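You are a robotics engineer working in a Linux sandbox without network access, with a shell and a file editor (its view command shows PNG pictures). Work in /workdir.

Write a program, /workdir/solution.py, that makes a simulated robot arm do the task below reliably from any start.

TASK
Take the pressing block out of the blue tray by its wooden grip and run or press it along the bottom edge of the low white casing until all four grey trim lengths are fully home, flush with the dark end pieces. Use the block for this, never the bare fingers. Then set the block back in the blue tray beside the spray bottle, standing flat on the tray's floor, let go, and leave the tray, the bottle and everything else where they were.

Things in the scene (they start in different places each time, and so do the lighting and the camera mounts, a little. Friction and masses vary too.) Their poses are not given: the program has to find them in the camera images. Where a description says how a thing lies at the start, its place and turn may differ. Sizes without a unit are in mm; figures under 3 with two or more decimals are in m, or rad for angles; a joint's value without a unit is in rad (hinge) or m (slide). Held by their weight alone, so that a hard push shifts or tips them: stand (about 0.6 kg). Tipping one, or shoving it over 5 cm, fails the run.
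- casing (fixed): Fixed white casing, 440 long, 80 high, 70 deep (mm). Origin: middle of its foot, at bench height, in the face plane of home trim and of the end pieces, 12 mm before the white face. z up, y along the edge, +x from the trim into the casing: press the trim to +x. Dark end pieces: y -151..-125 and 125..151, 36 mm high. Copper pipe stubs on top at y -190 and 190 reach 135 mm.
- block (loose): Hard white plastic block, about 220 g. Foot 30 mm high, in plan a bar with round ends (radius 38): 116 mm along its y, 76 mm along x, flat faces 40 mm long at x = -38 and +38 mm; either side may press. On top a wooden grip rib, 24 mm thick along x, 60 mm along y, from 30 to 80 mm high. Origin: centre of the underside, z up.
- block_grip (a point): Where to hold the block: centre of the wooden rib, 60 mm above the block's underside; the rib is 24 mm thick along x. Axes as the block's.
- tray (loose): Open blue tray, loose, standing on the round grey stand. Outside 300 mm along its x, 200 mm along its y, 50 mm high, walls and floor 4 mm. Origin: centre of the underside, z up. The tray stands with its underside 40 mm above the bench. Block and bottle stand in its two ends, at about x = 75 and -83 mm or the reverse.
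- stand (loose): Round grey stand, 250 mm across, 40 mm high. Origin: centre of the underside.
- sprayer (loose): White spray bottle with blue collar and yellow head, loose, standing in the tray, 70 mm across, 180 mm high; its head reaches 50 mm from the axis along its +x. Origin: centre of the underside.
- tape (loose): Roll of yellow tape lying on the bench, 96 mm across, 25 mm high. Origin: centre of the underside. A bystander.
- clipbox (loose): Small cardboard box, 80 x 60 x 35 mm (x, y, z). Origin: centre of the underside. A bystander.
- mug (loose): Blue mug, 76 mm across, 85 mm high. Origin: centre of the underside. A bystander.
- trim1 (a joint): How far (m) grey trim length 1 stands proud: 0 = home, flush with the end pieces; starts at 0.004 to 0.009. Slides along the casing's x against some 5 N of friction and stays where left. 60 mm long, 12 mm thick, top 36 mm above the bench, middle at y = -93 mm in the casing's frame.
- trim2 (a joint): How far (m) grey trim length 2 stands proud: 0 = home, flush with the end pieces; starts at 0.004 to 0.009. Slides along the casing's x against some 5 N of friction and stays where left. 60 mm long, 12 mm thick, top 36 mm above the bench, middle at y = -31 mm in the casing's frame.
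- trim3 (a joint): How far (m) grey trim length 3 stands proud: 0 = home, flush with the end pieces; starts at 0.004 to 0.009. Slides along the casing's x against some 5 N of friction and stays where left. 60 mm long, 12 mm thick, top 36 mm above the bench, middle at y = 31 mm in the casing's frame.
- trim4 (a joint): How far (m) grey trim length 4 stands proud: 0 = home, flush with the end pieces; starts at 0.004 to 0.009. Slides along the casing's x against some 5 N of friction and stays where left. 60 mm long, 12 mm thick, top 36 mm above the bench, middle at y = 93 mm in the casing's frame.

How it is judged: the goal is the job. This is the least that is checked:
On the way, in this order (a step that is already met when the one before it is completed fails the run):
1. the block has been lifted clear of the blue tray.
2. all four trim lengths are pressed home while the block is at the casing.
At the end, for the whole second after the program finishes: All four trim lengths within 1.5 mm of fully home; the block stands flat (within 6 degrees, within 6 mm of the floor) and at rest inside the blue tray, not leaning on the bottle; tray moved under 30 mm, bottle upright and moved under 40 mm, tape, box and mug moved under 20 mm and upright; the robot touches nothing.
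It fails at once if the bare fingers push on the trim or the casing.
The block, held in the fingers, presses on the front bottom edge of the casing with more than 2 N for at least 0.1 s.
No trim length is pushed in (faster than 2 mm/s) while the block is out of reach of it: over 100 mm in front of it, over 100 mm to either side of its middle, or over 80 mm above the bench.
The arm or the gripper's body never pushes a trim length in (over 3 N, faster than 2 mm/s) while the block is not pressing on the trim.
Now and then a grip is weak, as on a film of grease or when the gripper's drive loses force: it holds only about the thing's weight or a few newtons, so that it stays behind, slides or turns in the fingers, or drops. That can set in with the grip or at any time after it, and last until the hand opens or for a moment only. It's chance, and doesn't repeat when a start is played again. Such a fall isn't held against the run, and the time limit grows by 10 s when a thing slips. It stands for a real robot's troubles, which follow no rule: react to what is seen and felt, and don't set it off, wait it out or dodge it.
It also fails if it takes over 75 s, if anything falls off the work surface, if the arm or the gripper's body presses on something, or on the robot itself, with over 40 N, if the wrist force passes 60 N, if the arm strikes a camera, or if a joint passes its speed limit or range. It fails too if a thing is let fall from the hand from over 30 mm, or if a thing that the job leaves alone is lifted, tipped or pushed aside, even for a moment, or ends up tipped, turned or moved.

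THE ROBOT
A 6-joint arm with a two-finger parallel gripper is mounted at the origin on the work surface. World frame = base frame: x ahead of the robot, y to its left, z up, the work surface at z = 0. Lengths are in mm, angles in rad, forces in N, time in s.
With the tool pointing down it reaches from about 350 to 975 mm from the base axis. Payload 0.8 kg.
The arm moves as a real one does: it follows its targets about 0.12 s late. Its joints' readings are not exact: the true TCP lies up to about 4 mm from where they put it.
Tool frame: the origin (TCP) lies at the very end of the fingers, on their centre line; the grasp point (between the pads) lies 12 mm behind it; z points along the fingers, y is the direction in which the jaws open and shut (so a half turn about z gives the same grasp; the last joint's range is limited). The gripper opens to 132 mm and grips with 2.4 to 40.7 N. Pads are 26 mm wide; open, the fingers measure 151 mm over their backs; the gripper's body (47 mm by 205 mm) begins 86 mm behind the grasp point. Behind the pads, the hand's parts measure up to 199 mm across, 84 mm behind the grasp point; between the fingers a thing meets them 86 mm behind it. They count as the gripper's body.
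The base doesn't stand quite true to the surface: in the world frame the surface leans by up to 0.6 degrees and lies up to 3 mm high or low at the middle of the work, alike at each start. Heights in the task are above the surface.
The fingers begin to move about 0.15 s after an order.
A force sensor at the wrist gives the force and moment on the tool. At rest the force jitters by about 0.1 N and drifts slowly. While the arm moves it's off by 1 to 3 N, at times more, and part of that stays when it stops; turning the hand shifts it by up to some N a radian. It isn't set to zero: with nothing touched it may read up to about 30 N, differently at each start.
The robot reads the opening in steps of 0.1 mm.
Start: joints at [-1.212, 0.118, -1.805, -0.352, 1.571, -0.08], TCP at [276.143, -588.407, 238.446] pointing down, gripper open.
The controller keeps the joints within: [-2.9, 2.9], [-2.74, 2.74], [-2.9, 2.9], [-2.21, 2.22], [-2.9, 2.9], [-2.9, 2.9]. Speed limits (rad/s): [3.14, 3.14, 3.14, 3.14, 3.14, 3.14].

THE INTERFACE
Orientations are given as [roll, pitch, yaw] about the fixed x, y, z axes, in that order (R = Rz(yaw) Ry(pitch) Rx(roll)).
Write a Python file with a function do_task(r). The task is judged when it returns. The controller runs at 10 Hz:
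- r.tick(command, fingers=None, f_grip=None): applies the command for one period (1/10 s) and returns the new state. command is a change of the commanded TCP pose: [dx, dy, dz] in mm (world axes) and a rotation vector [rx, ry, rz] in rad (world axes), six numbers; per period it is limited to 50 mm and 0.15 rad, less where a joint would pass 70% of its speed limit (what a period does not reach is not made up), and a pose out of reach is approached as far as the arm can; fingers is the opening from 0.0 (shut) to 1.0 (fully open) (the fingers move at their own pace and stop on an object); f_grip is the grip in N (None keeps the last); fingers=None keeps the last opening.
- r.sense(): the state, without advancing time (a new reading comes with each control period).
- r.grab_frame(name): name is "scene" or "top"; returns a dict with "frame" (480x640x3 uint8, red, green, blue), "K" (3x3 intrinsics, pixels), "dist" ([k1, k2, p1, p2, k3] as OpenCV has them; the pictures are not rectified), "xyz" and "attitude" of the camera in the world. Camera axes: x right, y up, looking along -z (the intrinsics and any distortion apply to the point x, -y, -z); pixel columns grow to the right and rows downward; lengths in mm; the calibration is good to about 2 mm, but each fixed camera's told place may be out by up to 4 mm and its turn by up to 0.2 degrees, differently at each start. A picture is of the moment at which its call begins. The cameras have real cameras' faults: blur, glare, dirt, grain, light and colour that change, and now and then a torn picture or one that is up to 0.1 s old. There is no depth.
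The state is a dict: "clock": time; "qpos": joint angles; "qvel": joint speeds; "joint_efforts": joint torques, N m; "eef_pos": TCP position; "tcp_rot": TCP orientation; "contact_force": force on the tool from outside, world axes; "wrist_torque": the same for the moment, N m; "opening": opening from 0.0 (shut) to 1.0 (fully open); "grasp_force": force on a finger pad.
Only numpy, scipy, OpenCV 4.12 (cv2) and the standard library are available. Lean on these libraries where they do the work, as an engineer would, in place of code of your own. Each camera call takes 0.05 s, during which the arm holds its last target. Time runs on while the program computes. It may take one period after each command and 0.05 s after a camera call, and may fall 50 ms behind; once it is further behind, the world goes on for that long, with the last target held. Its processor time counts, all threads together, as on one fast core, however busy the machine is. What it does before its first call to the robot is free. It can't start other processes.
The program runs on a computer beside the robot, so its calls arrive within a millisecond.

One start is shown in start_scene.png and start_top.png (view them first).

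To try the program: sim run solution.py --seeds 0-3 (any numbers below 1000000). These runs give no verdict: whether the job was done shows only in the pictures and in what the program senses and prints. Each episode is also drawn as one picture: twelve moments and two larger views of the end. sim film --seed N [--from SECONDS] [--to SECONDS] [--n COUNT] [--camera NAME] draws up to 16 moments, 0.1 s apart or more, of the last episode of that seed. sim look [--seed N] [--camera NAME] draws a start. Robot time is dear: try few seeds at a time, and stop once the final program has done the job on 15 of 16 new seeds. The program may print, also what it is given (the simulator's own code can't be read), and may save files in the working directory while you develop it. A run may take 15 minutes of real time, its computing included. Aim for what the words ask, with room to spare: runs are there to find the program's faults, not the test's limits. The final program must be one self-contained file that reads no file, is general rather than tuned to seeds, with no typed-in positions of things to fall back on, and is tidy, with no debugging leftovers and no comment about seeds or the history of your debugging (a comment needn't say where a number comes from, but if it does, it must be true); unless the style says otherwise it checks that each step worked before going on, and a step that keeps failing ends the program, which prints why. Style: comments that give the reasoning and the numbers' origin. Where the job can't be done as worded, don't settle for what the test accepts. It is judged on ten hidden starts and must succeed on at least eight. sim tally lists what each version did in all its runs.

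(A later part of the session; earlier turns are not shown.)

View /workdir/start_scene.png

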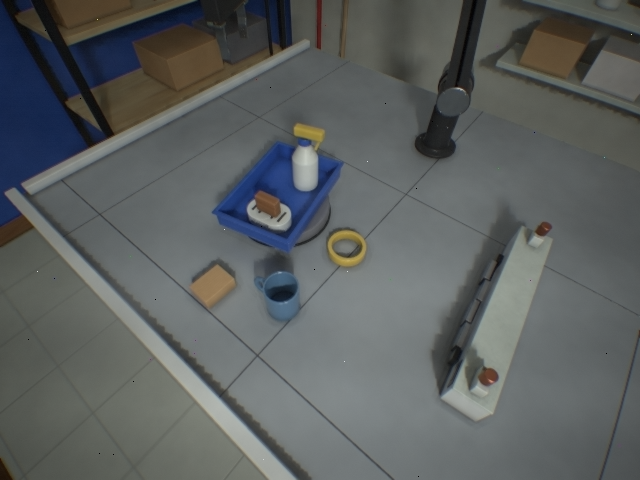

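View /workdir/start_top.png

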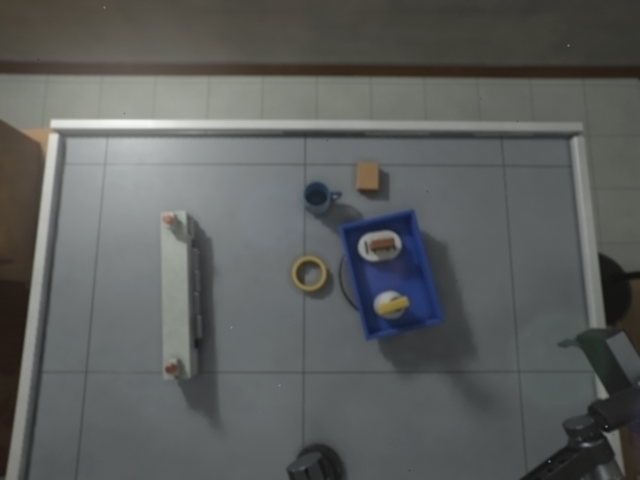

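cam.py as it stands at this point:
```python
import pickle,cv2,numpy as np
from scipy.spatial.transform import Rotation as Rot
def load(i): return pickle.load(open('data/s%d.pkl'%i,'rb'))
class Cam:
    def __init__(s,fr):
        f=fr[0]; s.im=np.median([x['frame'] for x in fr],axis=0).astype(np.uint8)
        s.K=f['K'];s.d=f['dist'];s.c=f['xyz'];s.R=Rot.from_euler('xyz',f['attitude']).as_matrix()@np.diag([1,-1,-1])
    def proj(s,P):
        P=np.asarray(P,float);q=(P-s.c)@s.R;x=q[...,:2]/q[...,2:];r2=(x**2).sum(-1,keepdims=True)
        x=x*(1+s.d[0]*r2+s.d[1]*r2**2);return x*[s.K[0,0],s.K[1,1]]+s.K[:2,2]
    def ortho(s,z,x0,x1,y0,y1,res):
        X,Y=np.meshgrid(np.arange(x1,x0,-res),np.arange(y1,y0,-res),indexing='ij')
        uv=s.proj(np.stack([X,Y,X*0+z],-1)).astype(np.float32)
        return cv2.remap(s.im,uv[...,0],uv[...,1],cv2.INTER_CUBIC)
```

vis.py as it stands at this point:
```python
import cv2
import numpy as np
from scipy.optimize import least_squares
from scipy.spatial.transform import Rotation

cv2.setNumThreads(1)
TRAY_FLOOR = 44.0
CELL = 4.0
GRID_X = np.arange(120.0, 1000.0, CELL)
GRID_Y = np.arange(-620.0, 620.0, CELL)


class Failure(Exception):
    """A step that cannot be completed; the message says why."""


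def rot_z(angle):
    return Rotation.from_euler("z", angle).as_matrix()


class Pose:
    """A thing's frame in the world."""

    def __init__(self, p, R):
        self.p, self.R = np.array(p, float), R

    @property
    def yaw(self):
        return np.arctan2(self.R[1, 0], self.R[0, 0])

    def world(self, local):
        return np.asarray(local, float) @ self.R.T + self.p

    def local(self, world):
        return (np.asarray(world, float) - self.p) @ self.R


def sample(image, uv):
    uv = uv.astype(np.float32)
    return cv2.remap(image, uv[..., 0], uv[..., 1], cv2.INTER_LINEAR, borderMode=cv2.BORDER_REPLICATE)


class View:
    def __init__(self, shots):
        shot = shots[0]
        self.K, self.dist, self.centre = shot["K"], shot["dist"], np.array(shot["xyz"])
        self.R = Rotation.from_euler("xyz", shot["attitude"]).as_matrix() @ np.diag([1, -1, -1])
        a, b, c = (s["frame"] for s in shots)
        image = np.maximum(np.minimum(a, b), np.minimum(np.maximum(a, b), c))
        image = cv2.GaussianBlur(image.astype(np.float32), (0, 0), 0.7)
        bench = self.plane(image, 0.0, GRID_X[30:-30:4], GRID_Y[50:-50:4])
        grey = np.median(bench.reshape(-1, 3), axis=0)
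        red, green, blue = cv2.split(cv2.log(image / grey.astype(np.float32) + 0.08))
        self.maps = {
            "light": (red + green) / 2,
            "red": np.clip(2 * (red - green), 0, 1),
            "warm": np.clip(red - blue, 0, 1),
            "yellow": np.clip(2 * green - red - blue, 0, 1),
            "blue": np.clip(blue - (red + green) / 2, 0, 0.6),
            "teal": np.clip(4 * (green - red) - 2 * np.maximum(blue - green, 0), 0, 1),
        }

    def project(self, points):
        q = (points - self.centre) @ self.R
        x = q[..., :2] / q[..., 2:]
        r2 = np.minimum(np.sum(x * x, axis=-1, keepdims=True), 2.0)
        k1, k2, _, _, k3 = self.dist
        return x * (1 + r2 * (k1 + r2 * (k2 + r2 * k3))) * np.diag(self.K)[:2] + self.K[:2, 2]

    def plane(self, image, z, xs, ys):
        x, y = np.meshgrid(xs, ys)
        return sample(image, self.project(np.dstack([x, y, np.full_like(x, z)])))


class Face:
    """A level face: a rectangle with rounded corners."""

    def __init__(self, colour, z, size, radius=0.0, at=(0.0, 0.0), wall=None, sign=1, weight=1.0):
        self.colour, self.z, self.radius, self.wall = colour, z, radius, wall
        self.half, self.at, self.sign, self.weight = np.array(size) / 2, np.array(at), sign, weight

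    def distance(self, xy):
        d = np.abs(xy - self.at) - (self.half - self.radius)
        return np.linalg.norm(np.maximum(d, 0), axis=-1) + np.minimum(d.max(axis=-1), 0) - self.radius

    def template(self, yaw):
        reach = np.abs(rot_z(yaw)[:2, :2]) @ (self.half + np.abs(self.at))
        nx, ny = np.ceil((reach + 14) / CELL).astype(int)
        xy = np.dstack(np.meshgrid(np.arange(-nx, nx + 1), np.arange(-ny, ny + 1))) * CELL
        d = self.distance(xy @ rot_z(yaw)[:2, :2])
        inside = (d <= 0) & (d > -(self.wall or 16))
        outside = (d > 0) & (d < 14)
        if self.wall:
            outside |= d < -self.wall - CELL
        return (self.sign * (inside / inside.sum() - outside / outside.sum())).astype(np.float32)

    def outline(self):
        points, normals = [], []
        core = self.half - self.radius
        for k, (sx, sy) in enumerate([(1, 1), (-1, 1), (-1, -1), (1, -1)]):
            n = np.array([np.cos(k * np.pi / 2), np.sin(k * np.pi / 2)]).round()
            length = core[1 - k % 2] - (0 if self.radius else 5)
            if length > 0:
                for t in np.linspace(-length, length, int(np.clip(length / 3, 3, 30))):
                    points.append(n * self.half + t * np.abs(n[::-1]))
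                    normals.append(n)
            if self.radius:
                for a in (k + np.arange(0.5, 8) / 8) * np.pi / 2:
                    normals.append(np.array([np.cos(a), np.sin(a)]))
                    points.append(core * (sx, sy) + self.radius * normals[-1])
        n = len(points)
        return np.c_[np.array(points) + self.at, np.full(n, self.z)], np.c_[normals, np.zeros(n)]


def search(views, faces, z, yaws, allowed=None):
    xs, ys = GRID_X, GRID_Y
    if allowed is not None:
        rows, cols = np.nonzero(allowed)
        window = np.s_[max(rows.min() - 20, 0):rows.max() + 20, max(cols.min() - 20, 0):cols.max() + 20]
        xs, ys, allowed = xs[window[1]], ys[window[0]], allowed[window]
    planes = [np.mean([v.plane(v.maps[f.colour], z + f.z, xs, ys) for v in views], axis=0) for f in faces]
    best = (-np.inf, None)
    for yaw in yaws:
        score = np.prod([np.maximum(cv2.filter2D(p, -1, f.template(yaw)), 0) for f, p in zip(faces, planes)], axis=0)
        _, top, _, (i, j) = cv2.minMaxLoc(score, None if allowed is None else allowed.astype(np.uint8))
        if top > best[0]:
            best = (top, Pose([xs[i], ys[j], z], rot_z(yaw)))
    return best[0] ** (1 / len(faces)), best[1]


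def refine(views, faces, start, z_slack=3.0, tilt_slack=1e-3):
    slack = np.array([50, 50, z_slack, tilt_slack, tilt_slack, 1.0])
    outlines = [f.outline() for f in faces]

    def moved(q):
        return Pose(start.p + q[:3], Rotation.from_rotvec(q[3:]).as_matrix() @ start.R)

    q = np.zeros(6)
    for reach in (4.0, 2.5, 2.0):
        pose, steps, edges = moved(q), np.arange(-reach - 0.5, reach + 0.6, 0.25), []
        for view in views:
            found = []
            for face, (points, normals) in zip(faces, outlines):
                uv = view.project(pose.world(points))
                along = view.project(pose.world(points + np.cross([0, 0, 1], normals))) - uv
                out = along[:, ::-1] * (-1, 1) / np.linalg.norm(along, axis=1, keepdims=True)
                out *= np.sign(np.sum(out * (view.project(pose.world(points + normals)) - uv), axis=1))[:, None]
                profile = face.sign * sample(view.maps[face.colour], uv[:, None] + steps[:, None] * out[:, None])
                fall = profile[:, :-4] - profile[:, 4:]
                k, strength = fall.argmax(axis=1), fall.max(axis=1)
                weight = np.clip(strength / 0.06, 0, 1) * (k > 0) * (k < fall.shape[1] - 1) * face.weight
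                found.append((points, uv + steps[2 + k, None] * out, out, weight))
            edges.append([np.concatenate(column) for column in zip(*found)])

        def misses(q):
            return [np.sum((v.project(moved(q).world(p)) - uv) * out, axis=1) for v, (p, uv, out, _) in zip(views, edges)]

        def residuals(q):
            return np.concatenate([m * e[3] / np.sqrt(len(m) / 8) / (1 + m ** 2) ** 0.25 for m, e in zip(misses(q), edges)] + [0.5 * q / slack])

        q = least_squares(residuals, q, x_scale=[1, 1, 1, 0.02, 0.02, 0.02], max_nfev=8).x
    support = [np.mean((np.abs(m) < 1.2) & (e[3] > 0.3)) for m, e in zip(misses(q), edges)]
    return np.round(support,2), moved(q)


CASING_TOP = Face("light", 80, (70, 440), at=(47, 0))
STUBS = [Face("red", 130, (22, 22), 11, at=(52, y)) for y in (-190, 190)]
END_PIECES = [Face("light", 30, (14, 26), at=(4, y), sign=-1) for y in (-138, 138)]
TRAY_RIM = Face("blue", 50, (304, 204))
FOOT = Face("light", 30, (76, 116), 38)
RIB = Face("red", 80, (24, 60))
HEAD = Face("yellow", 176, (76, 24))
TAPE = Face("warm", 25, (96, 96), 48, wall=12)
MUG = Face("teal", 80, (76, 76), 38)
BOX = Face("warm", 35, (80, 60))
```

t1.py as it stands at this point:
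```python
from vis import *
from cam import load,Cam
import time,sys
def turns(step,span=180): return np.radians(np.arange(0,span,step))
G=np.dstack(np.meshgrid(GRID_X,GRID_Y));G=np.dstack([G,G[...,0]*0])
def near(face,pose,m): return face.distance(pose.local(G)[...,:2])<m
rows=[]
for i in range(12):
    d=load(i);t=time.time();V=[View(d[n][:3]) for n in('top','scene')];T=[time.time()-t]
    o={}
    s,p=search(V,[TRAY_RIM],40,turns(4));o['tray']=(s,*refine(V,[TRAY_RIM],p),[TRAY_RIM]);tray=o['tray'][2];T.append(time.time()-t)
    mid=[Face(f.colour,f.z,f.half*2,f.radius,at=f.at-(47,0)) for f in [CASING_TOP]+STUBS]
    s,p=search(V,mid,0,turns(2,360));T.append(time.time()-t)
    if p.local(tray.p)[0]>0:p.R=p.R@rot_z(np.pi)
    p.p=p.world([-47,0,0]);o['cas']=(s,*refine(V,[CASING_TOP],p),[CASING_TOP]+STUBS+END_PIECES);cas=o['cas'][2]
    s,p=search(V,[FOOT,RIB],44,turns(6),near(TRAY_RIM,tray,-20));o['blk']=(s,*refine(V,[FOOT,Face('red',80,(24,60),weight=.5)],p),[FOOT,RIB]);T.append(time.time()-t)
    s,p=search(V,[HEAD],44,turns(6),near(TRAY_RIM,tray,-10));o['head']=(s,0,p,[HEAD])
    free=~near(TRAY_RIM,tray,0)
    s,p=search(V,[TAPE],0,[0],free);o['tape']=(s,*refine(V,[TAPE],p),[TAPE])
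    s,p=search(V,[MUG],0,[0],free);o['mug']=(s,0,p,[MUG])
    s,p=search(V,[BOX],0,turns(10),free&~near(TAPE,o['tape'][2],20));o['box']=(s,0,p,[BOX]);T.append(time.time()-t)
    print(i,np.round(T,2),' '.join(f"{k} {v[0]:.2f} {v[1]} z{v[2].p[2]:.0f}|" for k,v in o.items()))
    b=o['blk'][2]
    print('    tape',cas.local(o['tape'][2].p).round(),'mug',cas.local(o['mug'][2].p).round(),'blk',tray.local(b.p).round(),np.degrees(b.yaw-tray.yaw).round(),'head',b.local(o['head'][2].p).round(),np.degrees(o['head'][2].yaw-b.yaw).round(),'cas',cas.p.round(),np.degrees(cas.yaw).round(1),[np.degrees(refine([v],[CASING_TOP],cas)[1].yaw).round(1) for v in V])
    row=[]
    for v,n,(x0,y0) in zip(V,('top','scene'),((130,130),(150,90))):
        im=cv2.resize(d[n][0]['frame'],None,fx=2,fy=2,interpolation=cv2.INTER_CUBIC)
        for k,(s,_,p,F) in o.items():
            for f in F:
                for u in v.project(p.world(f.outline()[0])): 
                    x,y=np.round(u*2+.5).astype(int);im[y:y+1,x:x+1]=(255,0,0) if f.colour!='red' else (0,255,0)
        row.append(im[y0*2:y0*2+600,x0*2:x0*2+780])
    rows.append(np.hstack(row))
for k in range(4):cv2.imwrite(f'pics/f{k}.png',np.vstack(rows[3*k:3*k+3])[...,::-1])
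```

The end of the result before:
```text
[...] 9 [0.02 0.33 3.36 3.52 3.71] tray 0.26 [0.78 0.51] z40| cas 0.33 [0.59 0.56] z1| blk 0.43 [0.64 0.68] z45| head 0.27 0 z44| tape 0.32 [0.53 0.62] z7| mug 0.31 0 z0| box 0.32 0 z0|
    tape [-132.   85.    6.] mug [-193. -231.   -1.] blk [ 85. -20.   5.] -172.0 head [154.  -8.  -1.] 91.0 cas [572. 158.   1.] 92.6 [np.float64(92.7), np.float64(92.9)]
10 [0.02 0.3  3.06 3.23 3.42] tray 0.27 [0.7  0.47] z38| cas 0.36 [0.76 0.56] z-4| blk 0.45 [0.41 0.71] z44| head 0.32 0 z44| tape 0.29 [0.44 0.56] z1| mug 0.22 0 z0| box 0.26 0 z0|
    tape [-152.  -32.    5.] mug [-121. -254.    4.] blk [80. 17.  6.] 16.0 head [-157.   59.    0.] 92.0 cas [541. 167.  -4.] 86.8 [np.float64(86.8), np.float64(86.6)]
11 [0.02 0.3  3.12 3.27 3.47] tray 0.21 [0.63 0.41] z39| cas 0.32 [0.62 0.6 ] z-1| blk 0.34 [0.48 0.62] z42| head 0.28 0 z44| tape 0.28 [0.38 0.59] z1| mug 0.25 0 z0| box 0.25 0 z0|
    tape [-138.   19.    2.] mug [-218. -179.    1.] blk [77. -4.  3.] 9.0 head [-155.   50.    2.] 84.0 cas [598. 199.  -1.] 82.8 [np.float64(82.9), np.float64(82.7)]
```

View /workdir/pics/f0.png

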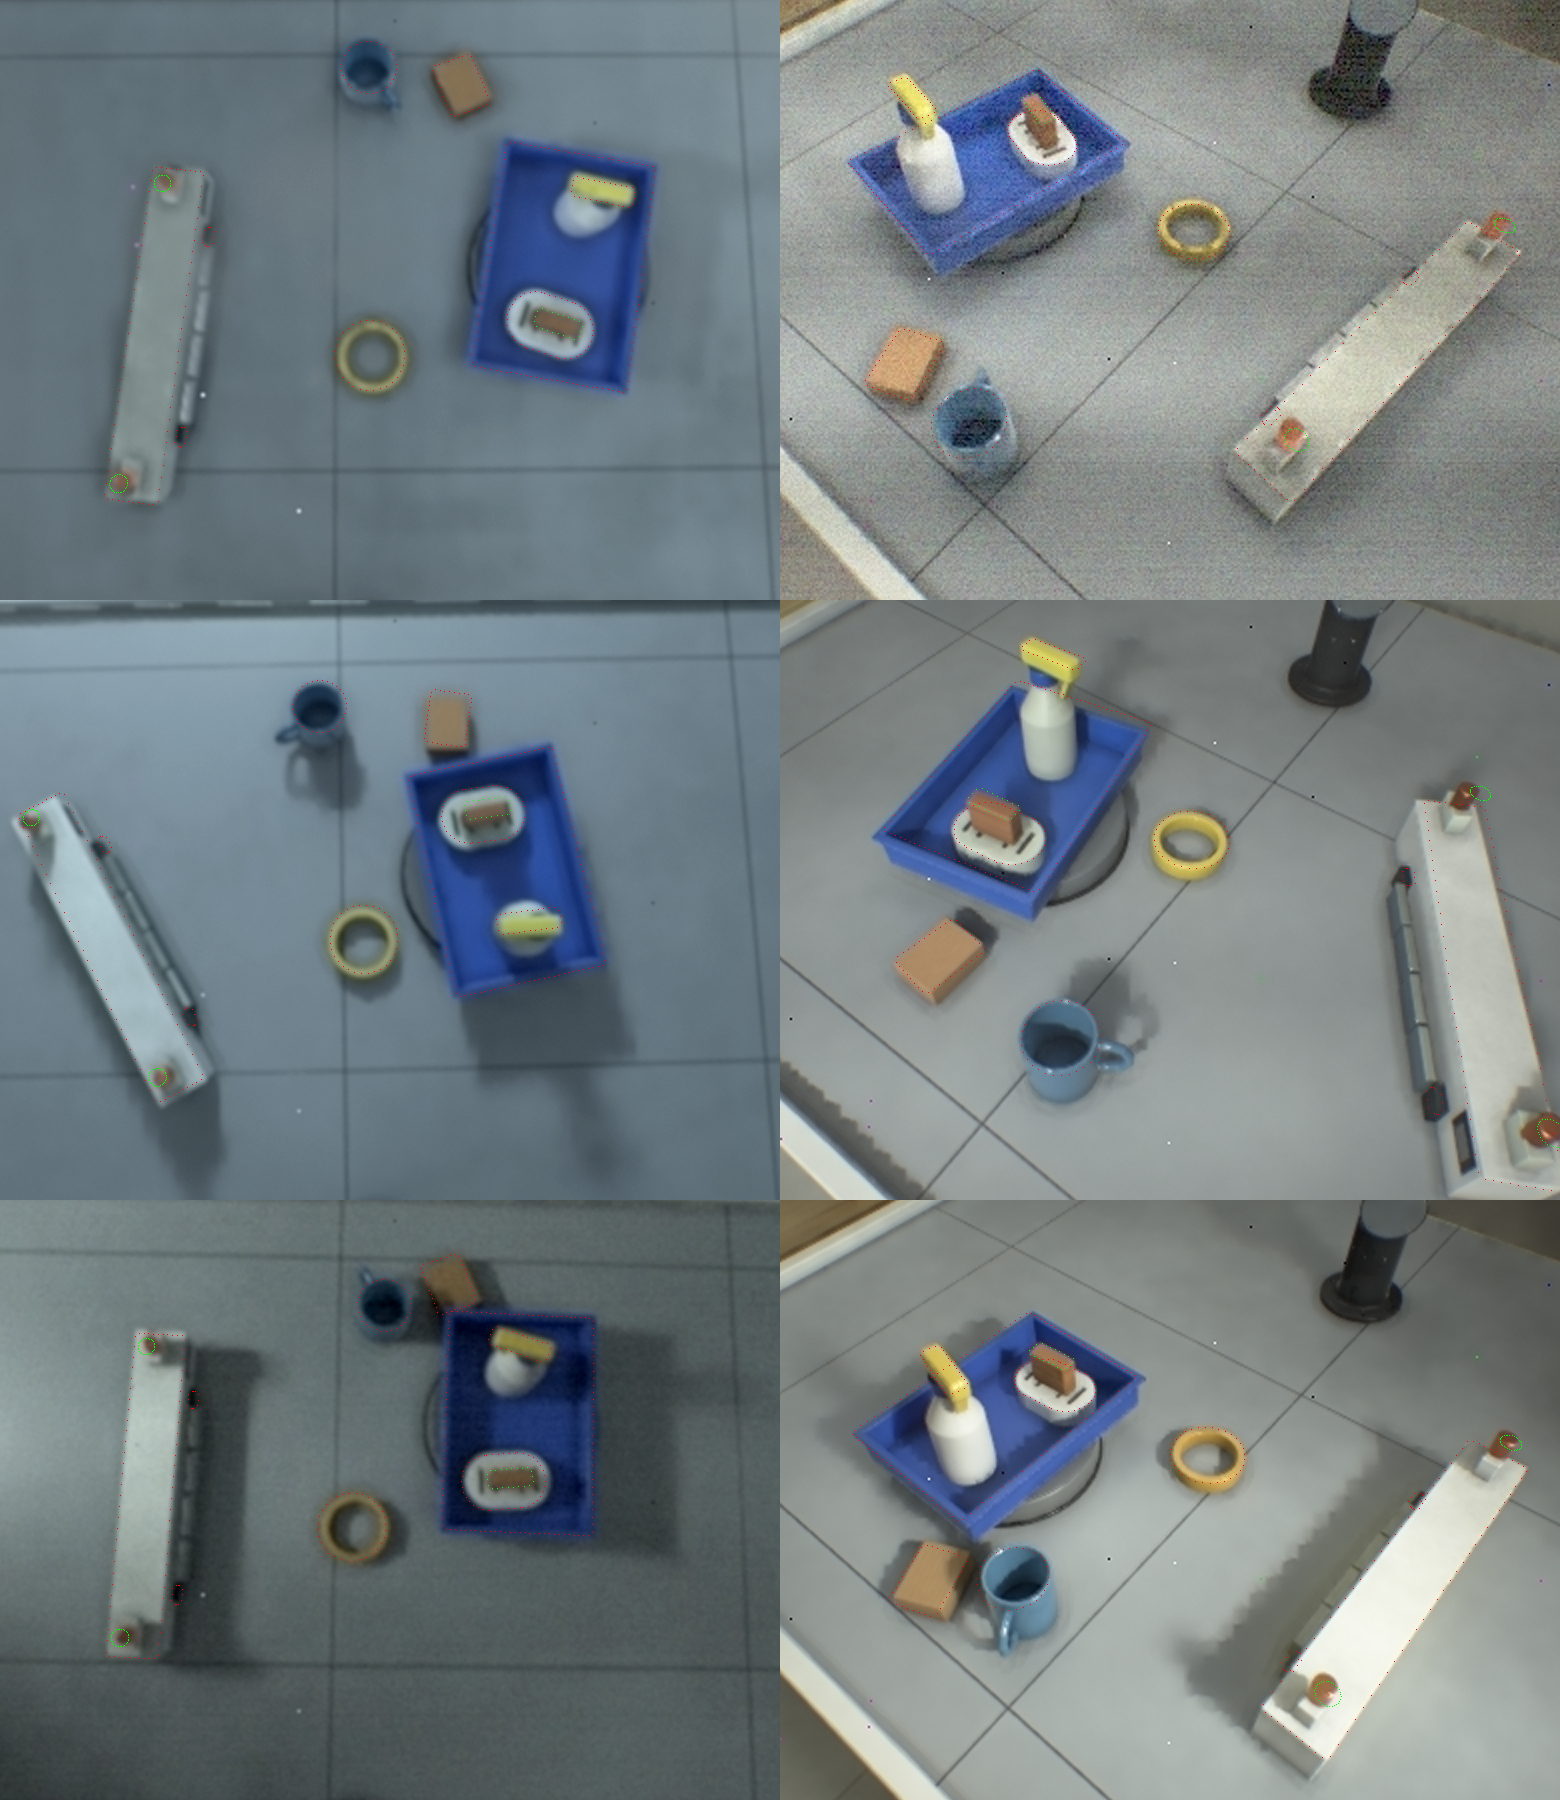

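```bash
cd /workdir; python3 - <<'E'
s=open('vis.py').read()
s=s.replace('''    q = np.zeros(6)
    for reach in (4.0, 2.5, 2.0):''','''    q = np.zeros(len(slack))
    for reach in (4.0, 3.0, 2.0, 2.0):''')
s=s.replace("tilt_slack, tilt_slack, 1.0])","tilt_slack, tilt_slack, 1.0] + [1.2, 1.2] * len(views))")
s=s.replace("q[3:]).as","q[3:6]).as")
s=s.replace('''for view in views:
            found''','''for view, shift in zip(views, q[6:].reshape(-1, 2)):
            found''')
s=s.replace("sample(view.maps[face.colour], uv[:, None]","sample(view.maps[face.colour], (uv + shift)[:, None]")
s=s.replace("(points, uv + steps","(points, uv + shift + steps")
s=s.replace("[np.sum((v.project(moved(q).world(p)) - uv) * out, axis=1) for v, (p, uv, out, _) in zip(views, edges)]","[np.sum((v.project(moved(q).world(p)) + shift - uv) * out, axis=1) for v, shift, (p, uv, out, _) in zip(views, q[6:].reshape(-1, 2), edges)]")
s=s.replace("x_scale=[1, 1, 1, 0.02, 0.02, 0.02]","x_scale='jac'")
s=s.replace("at=(52, y)","at=(47, y)")
open('vis.py','w').write(s)
s=open('t1.py').read()
s=s.replace("turns(2,360)","turns(3)")
open('t1.py','w').write(s)
E
OMP_NUM_THREADS=1 python3 t1.py; mkdir -p looks; time (for s in $(seq 100 139); do p=$(sim look --seed $s --camera top | sed 's/picture: //'); mv $p looks/$s.png; done); python3 -c "
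import cv2;print(cv2.imread('looks/100.png').shape)"
```

```text
0 [0.03 0.27 1.23 1.44 1.65] tray 0.27 [0.82 0.7 ] z45| cas 0.35 [0.74 0.79] z3| blk 0.46 [0.77 0.73] z48| head 0.34 0 z44| tape 0.30 [0.47 0.66] z1| mug 0.38 0 z0| box 0.32 0 z0|
    tape [-240.    1.   -2.] mug [-197. -391.   -3.] blk [83. -5.  2.] -9.0 head [-158.  -11.   -4.] -83.0 cas [441. 231.   3.] 83.6 [np.float64(83.5), np.float64(83.7)]
1 [0.03 0.34 1.29 1.5  1.71] tray 0.26 [0.72 0.46] z41| cas 0.34 [0.81 0.85] z0| blk 0.43 [0.59 0.59] z43| head 0.25 0 z44| tape 0.27 [0.53 0.62] z1| mug 0.39 0 z0| box 0.30 0 z0|
    tape [-254.  164.    1.] mug [-364. -145.   -0.] blk [77. 12.  1.] 7.0 head [-154.   19.    1.] 78.0 cas [452. 319.   0.] 119.2 [np.float64(119.2), np.float64(119.4)]
2 [0.02 0.33 1.27 1.46 1.65] tray 0.26 [0.64 0.58] z44| cas 0.38 [0.86 0.89] z2| blk 0.51 [0.52 0.65] z45| head 0.33 0 z44| tape 0.32 [0.53 0.62] z2| mug 0.49 0 z0| box 0.30 0 z0|
    tape [-233.   33.   -1.] mug [-263. -278.   -2.] blk [ 83. -14.   1.] -172.0 head [157. -12.  -1.] 66.0 cas [491. 248.   2.] 88.1 [np.float64(88.2), np.float64(88.0)]
3 [0.02 0.32 1.19 1.35 1.5 ] tray 0.27 [0.8  0.59] z39| cas 0.39 [0.85 0.95] z2| blk 0.45 [0.48 0.65] z45| head 0.25 0 z44| tape 0.31 [0.56 0.69] z1| mug 0.44 0 z0| box 0.28 0 z0|
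    tape [-189.   57.   -0.] mug [-199. -181.   -2.] blk [73. 12.  5.] 19.0 head [-143.   69.   -1.] 53.0 cas [558. 180.   2.] 98.9 [np.float64(98.8), np.float64(98.9)]
4 [0.02 0.27 1.05 1.2  1.37] tray 0.27 [0.83 0.56] z39| cas 0.37 [0.92 0.76] z3| blk 0.49 [0.64 0.71] z44| head 0.27 0 z44| tape 0.31 [0.53 0.66] z2| mug 0.43 0 z0| box 0.28 0 z0|
    tape [-136.  -94.   -1.] mug [-110. -320.   -3.] blk [-71. -16.   4.] 1.0 head [152. -31.   0.] -94.0 cas [506. 179.   3.] 77.8 [np.float64(77.8), np.float64(77.9)]
5 [0.02 0.26 1.06 1.28 1.48] tray 0.27 [0.72 0.64] z42| cas 0.36 [0.86 0.91] z4| blk 0.42 [0.56 0.67] z45| head 0.30 0 z44| tape 0.30 [0.62 0.62] z2| mug 0.48 0 z0| box 0.32 0 z0|
    tape [-167.  152.   -2.] mug [-107. -200.   -4.] blk [84. -6.  3.] 14.0 head [-166.    7.   -1.] -127.0 cas [617. 127.   4.] 85.3 [np.float64(85.3), np.float64(85.3)]
6 [0.03 0.27 1.02 1.17 1.32] tray 0.29 [0.79 0.69] z44| cas 0.36 [0.94 0.94] z1| blk 0.47 [0.65 0.65] z44| head 0.32 0 z44| tape 0.27 [0.47 0.44] z1| mug 0.36 0 z0| box 0.29 0 z0|
    tape [-284.   74.   -1.] mug [-289. -212.   -1.] blk [-93. -18.  -0.] 8.0 head [164.  31.  -0.] 79.0 cas [447. 269.   1.] 102.4 [np.float64(102.4), np.float64(102.4)]
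7 [0.03 0.26 0.99 1.13 1.29] tray 0.28 [0.72 0.53] z43| cas 0.35 [0.88 0.88] z4| blk 0.44 [0.62 0.7 ] z44| head 0.29 0 z44| tape 0.27 [0.47 0.69] z1| mug 0.34 0 z0| box 0.28 0 z0|
    tape [-228.  169.   -2.] mug [-151. -204.   -4.] blk [69.  1.  1.] 3.0 head [-154.   40.    0.] 108.0 cas [592. 198.   4.] 85.5 [np.float64(85.6), np.float64(85.3)]
8 [0.02 0.25 0.99 1.13 1.28] tray 0.27 [0.86 0.67] z43| cas 0.38 [0.79 0.95] z1| blk 0.47 [0.5  0.77] z45| head 0.28 0 z44| tape 0.23 [0.5  0.62] z1| mug 0.51 0 z0| box 0.32 0 z0|
    tape [-222.  158.   -0.] mug [-157. -230.   -1.] blk [72. -9.  2.] 1.0 head [-162.   32.   -1.] 91.0 cas [549. 188.   1.] 96.9 [np.float64(96.9), np.float64(96.9)]
9 [0.02 0.29 1.16 1.33 1.49] tray 0.26 [0.78 0.6 ] z41| cas 0.35 [0.78 0.78] z3| blk 0.43 [0.55 0.68] z45| head 0.27 0 z44| tape 0.32 [0.53 0.81] z-0| mug 0.31 0 z0| box 0.32 0 z0|
    tape [-130.   84.   -3.] mug [-195. -229.   -3.] blk [ 86. -18.   4.] -170.0 head [153. -14.  -1.] 89.0 cas [574. 160.   3.] 92.8 [np.float64(92.7), np.float64(92.9)]
10 [0.02 0.25 1.04 1.23 1.39] tray 0.27 [0.74 0.51] z42| cas 0.37 [0.81 0.61] z1| blk 0.45 [0.53 0.7 ] z44| head 0.32 0 z44| tape 0.29 [0.44 0.62] z2| mug 0.22 0 z0| box 0.26 0 z0|
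    tape [-151.  -32.    1.] mug [-121. -253.   -1.] blk [73. 14.  2.] 15.0 head [-156.   58.   -0.] 93.0 cas [543. 167.   1.] 86.8 [np.float64(86.8), np.float64(86.7)]
11 [0.02 0.25 0.98 1.13 1.28] tray 0.21 [0.63 0.42] z40| cas 0.32 [0.59 0.57] z2| blk 0.34 [0.59 0.68] z45| head 0.28 0 z44| tape 0.28 [0.41 0.62] z2| mug 0.25 0 z0| box 0.25 0 z0|
    tape [-136.   17.    1.] mug [-219. -179.   -2.] blk [77. -3.  5.] 10.0 head [-154.   52.   -1.] 83.0 cas [598. 200.   2.] 82.7 [np.float64(82.9), np.float64(82.7)]
(480, 640, 3)

real	1m48.187s
user	0m1.345s
sys	0m0.368s
```

```bash
cd /workdir; cat > t2.py <<'E'
from vis import *
from cam import load
def turns(step,span=180): return np.radians(np.arange(0,span,step))
G=np.dstack(np.meshgrid(GRID_X,GRID_Y));G=np.dstack([G,G[...,0]*0])
def near(face,pose,m): return face.distance(pose.local(G)[...,:2])<m
f=dict(load(0)['top'][0]);f['xyz']=np.array([420,-5,1232.]);f['attitude']=np.array([.145,0,-1.57])
out=[]
for i in range(100,140):
    f['frame']=cv2.imread(f'looks/{i}.png')[...,::-1].copy();V=[View([f]*3)]
    s0,tray=search(V,[TRAY_RIM],40,turns(4))
    mid=[Face(f.colour,f.z,f.half*2,f.radius,at=f.at-(47,0)) for f in [CASING_TOP]+STUBS]
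    s,p=search(V,mid,0,turns(3))
    if p.local(tray.p)[0]>0:p.R=p.R@rot_z(np.pi)
    p.p=p.world([-47,0,0]);q,cas=refine(V,[CASING_TOP],p,.1)
    free=~near(TRAY_RIM,tray,0)
    s1,p=search(V,[TAPE],0,[0],free);tape=refine(V,[TAPE],p,.1)[1]
    s2,mug=search(V,[MUG],0,[0],free)
    out.append((cas.local(tape.p)[0],i,cas.local(tape.p)[:2].round(),cas.local(mug.p)[:2].round(),cas.p[:2].round(),np.degrees(cas.yaw).round(),tray.p[:2],np.round([s0,s,s1,s2],2),q))
for o in sorted(out):print(*o[1:])
ims=[cv2.imread(f'looks/{i}.png')[110:410,130:510] for i in range(100,130)]
cv2.imwrite('pics/o.png',np.vstack([np.hstack(ims[i:i+5]) for i in range(0,30,5)]))
E
python3 t2.py
```

View /workdir/pics/o.png

```text
100 [-330.  -61.] [-374. -243.] [423. 342.] 103.0 [ 616. -196.] [0.32 0.35 0.29 0.41] [0.91]
132 [-308.  149.] [-451. -108.] [421. 285.] 124.0 [ 508. -256.] [0.31 0.32 0.28 0.4 ] [0.94]
137 [-289.  119.] [-334. -138.] [509. 272.] 112.0 [ 444. -256.] [0.34 0.35 0.29 0.26] [0.98]
125 [-283.   37.] [-347. -328.] [430. 279.] 105.0 [ 604. -324.] [0.26 0.25 0.24 0.12] [0.81]
102 [-283.  105.] [-281. -239.] [491. 328.] 98.0 [ 440. -304.] [0.35 0.29 0.27 0.26] [0.96]
136 [-283.   75.] [-310. -221.] [505. 281.] 108.0 [ 596. -192.] [0.29 0.34 0.29 0.47] [0.82]
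110 [-275.   70.] [-227. -224.] [514. 264.] 99.0 [ 536. -344.] [0.28 0.32 0.27 0.23] [0.88]
104 [-265.   68.] [-176. -317.] [488. 267.] 91.0 [ 440. -244.] [0.3  0.39 0.3  0.5 ] [0.85]
106 [-263.   38.] [-332. -264.] [440. 267.] 103.0 [ 528. -236.] [0.32 0.36 0.32 0.47] [0.9]
108 [-254.  -11.] [-199. -307.] [493. 242.] 88.0 [ 484. -392.] [0.24 0.32 0.29 0.45] [0.85]
129 [-250.  133.] [-320. -171.] [474. 237.] 116.0 [ 532. -248.] [0.33 0.31 0.26 0.32] [0.94]
128 [-250.   70.] [-310. -153.] [565. 273.] 101.0 [ 536. -324.] [0.34 0.35 0.29 0.5 ] [0.84]
126 [-241.   43.] [-293. -162.] [517. 255.] 108.0 [ 576. -308.] [0.35 0.32 0.28 0.36] [0.89]
101 [-241.   37.] [-274. -288.] [480. 249.] 101.0 [ 496. -360.] [0.23 0.32 0.26 0.34] [0.85]
112 [-237.  100.] [-191. -240.] [550. 247.] 86.0 [ 604. -172.] [0.32 0.3  0.26 0.32] [0.74]
105 [-232.   89.] [-232. -165.] [527. 245.] 102.0 [ 508. -368.] [0.29 0.3  0.24 0.27] [0.88]
118 [-220.  -77.] [-124. -232.] [541. 186.] 80.0 [ 516. -392.] [0.28 0.25 0.24 0.14] [0.88]
124 [-219.   56.] [-270. -271.] [436. 250.] 107.0 [ 540. -156.] [0.3  0.32 0.29 0.4 ] [0.96]
139 [-212.   -0.] [-166. -280.] [509. 230.] 82.0 [ 456. -220.] [0.34 0.33 0.24 0.33] [0.71]
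120 [-210.  172.] [-303.  -94.] [538. 273.] 114.0 [ 440. -312.] [0.32 0.39 0.23 0.51] [0.91]
114 [-203.    3.] [-142. -234.] [520. 179.] 98.0 [ 560. -292.] [0.23 0.41 0.32 0.52] [0.71]
115 [-197.  119.] [-523.  -36.] [574. 185.] 92.0 [ 556. -236.] [0.23 0.22 0.19 0.13] [0.85]
133 [-194.  132.] [-224. -178.] [542. 164.] 104.0 [ 428. -332.] [0.31 0.3  0.27 0.38] [0.85]
130 [-193.  -18.] [-171. -324.] [450. 226.] 91.0 [ 516. -312.] [0.37 0.32 0.22 0.43] [0.81]
119 [-191.   64.] [-107. -257.] [517. 129.] 85.0 [ 540. -364.] [0.22 0.33 0.29 0.42] [0.78]
113 [-187.  125.] [-165. -163.] [543. 160.] 97.0 [ 504. -308.] [0.34 0.33 0.27 0.37] [0.92]
109 [-176.  139.] [-172. -154.] [597. 207.] 92.0 [ 528. -276.] [0.34 0.33 0.27 0.4 ] [0.75]
134 [-174.  124.] [-250. -250.] [510. 214.] 98.0 [ 408. -340.] [0.32 0.34 0.3  0.48] [0.84]
116 [-166.   95.] [-234. -211.] [500. 181.] 110.0 [ 548. -240.] [0.17 0.24 0.22 0.05] [0.85]
131 [-165.   76.] [ -64. -261.] [532. 156.] 77.0 [ 552. -140.] [0.3  0.36 0.3  0.47] [0.9]
103 [-162.  154.] [-312. -183.] [546. 238.] 105.0 [ 544. -144.] [0.32 0.3  0.28 0.45] [0.85]
138 [-142.   21.] [-171. -171.] [514. 158.] 107.0 [ 608. -196.] [0.34 0.36 0.27 0.5 ] [0.79]
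123 [-138.   64.] [  25. -289.] [497. 111.] 77.0 [ 552. -292.] [0.28 0.33 0.31 0.34] [0.92]
111 [-138.  132.] [-159. -179.] [551. 178.] 102.0 [ 572. -292.] [0.34 0.32 0.22 0.29] [0.84]
107 [-131.   12.] [-112. -240.] [516. 165.] 97.0 [ 456. -256.] [0.36 0.35 0.28 0.37] [0.88]
117 [-128.  180.] [-113. -308.] [598.  87.] 74.0 [ 552. -188.] [0.29 0.4  0.3  0.54] [0.64]
127 [-126.   42.] [-196. -189.] [488. 151.] 104.0 [ 560. -232.] [0.33 0.35 0.28 0.12] [0.89]
121 [-108.  139.] [-125. -181.] [542. 112.] 96.0 [ 560. -236.] [0.33 0.4  0.26 0.4 ] [0.71]
122 [-108.  215.] [ -53. -210.] [599.  98.] 86.0 [ 600. -132.] [0.35 0.23 0.28 0.15] [0.91]
135 [-88. 111.] [-107. -199.] [537.  97.] 101.0 [ 508. -220.] [0.32 0.32 0.27 0.41] [0.96]
```

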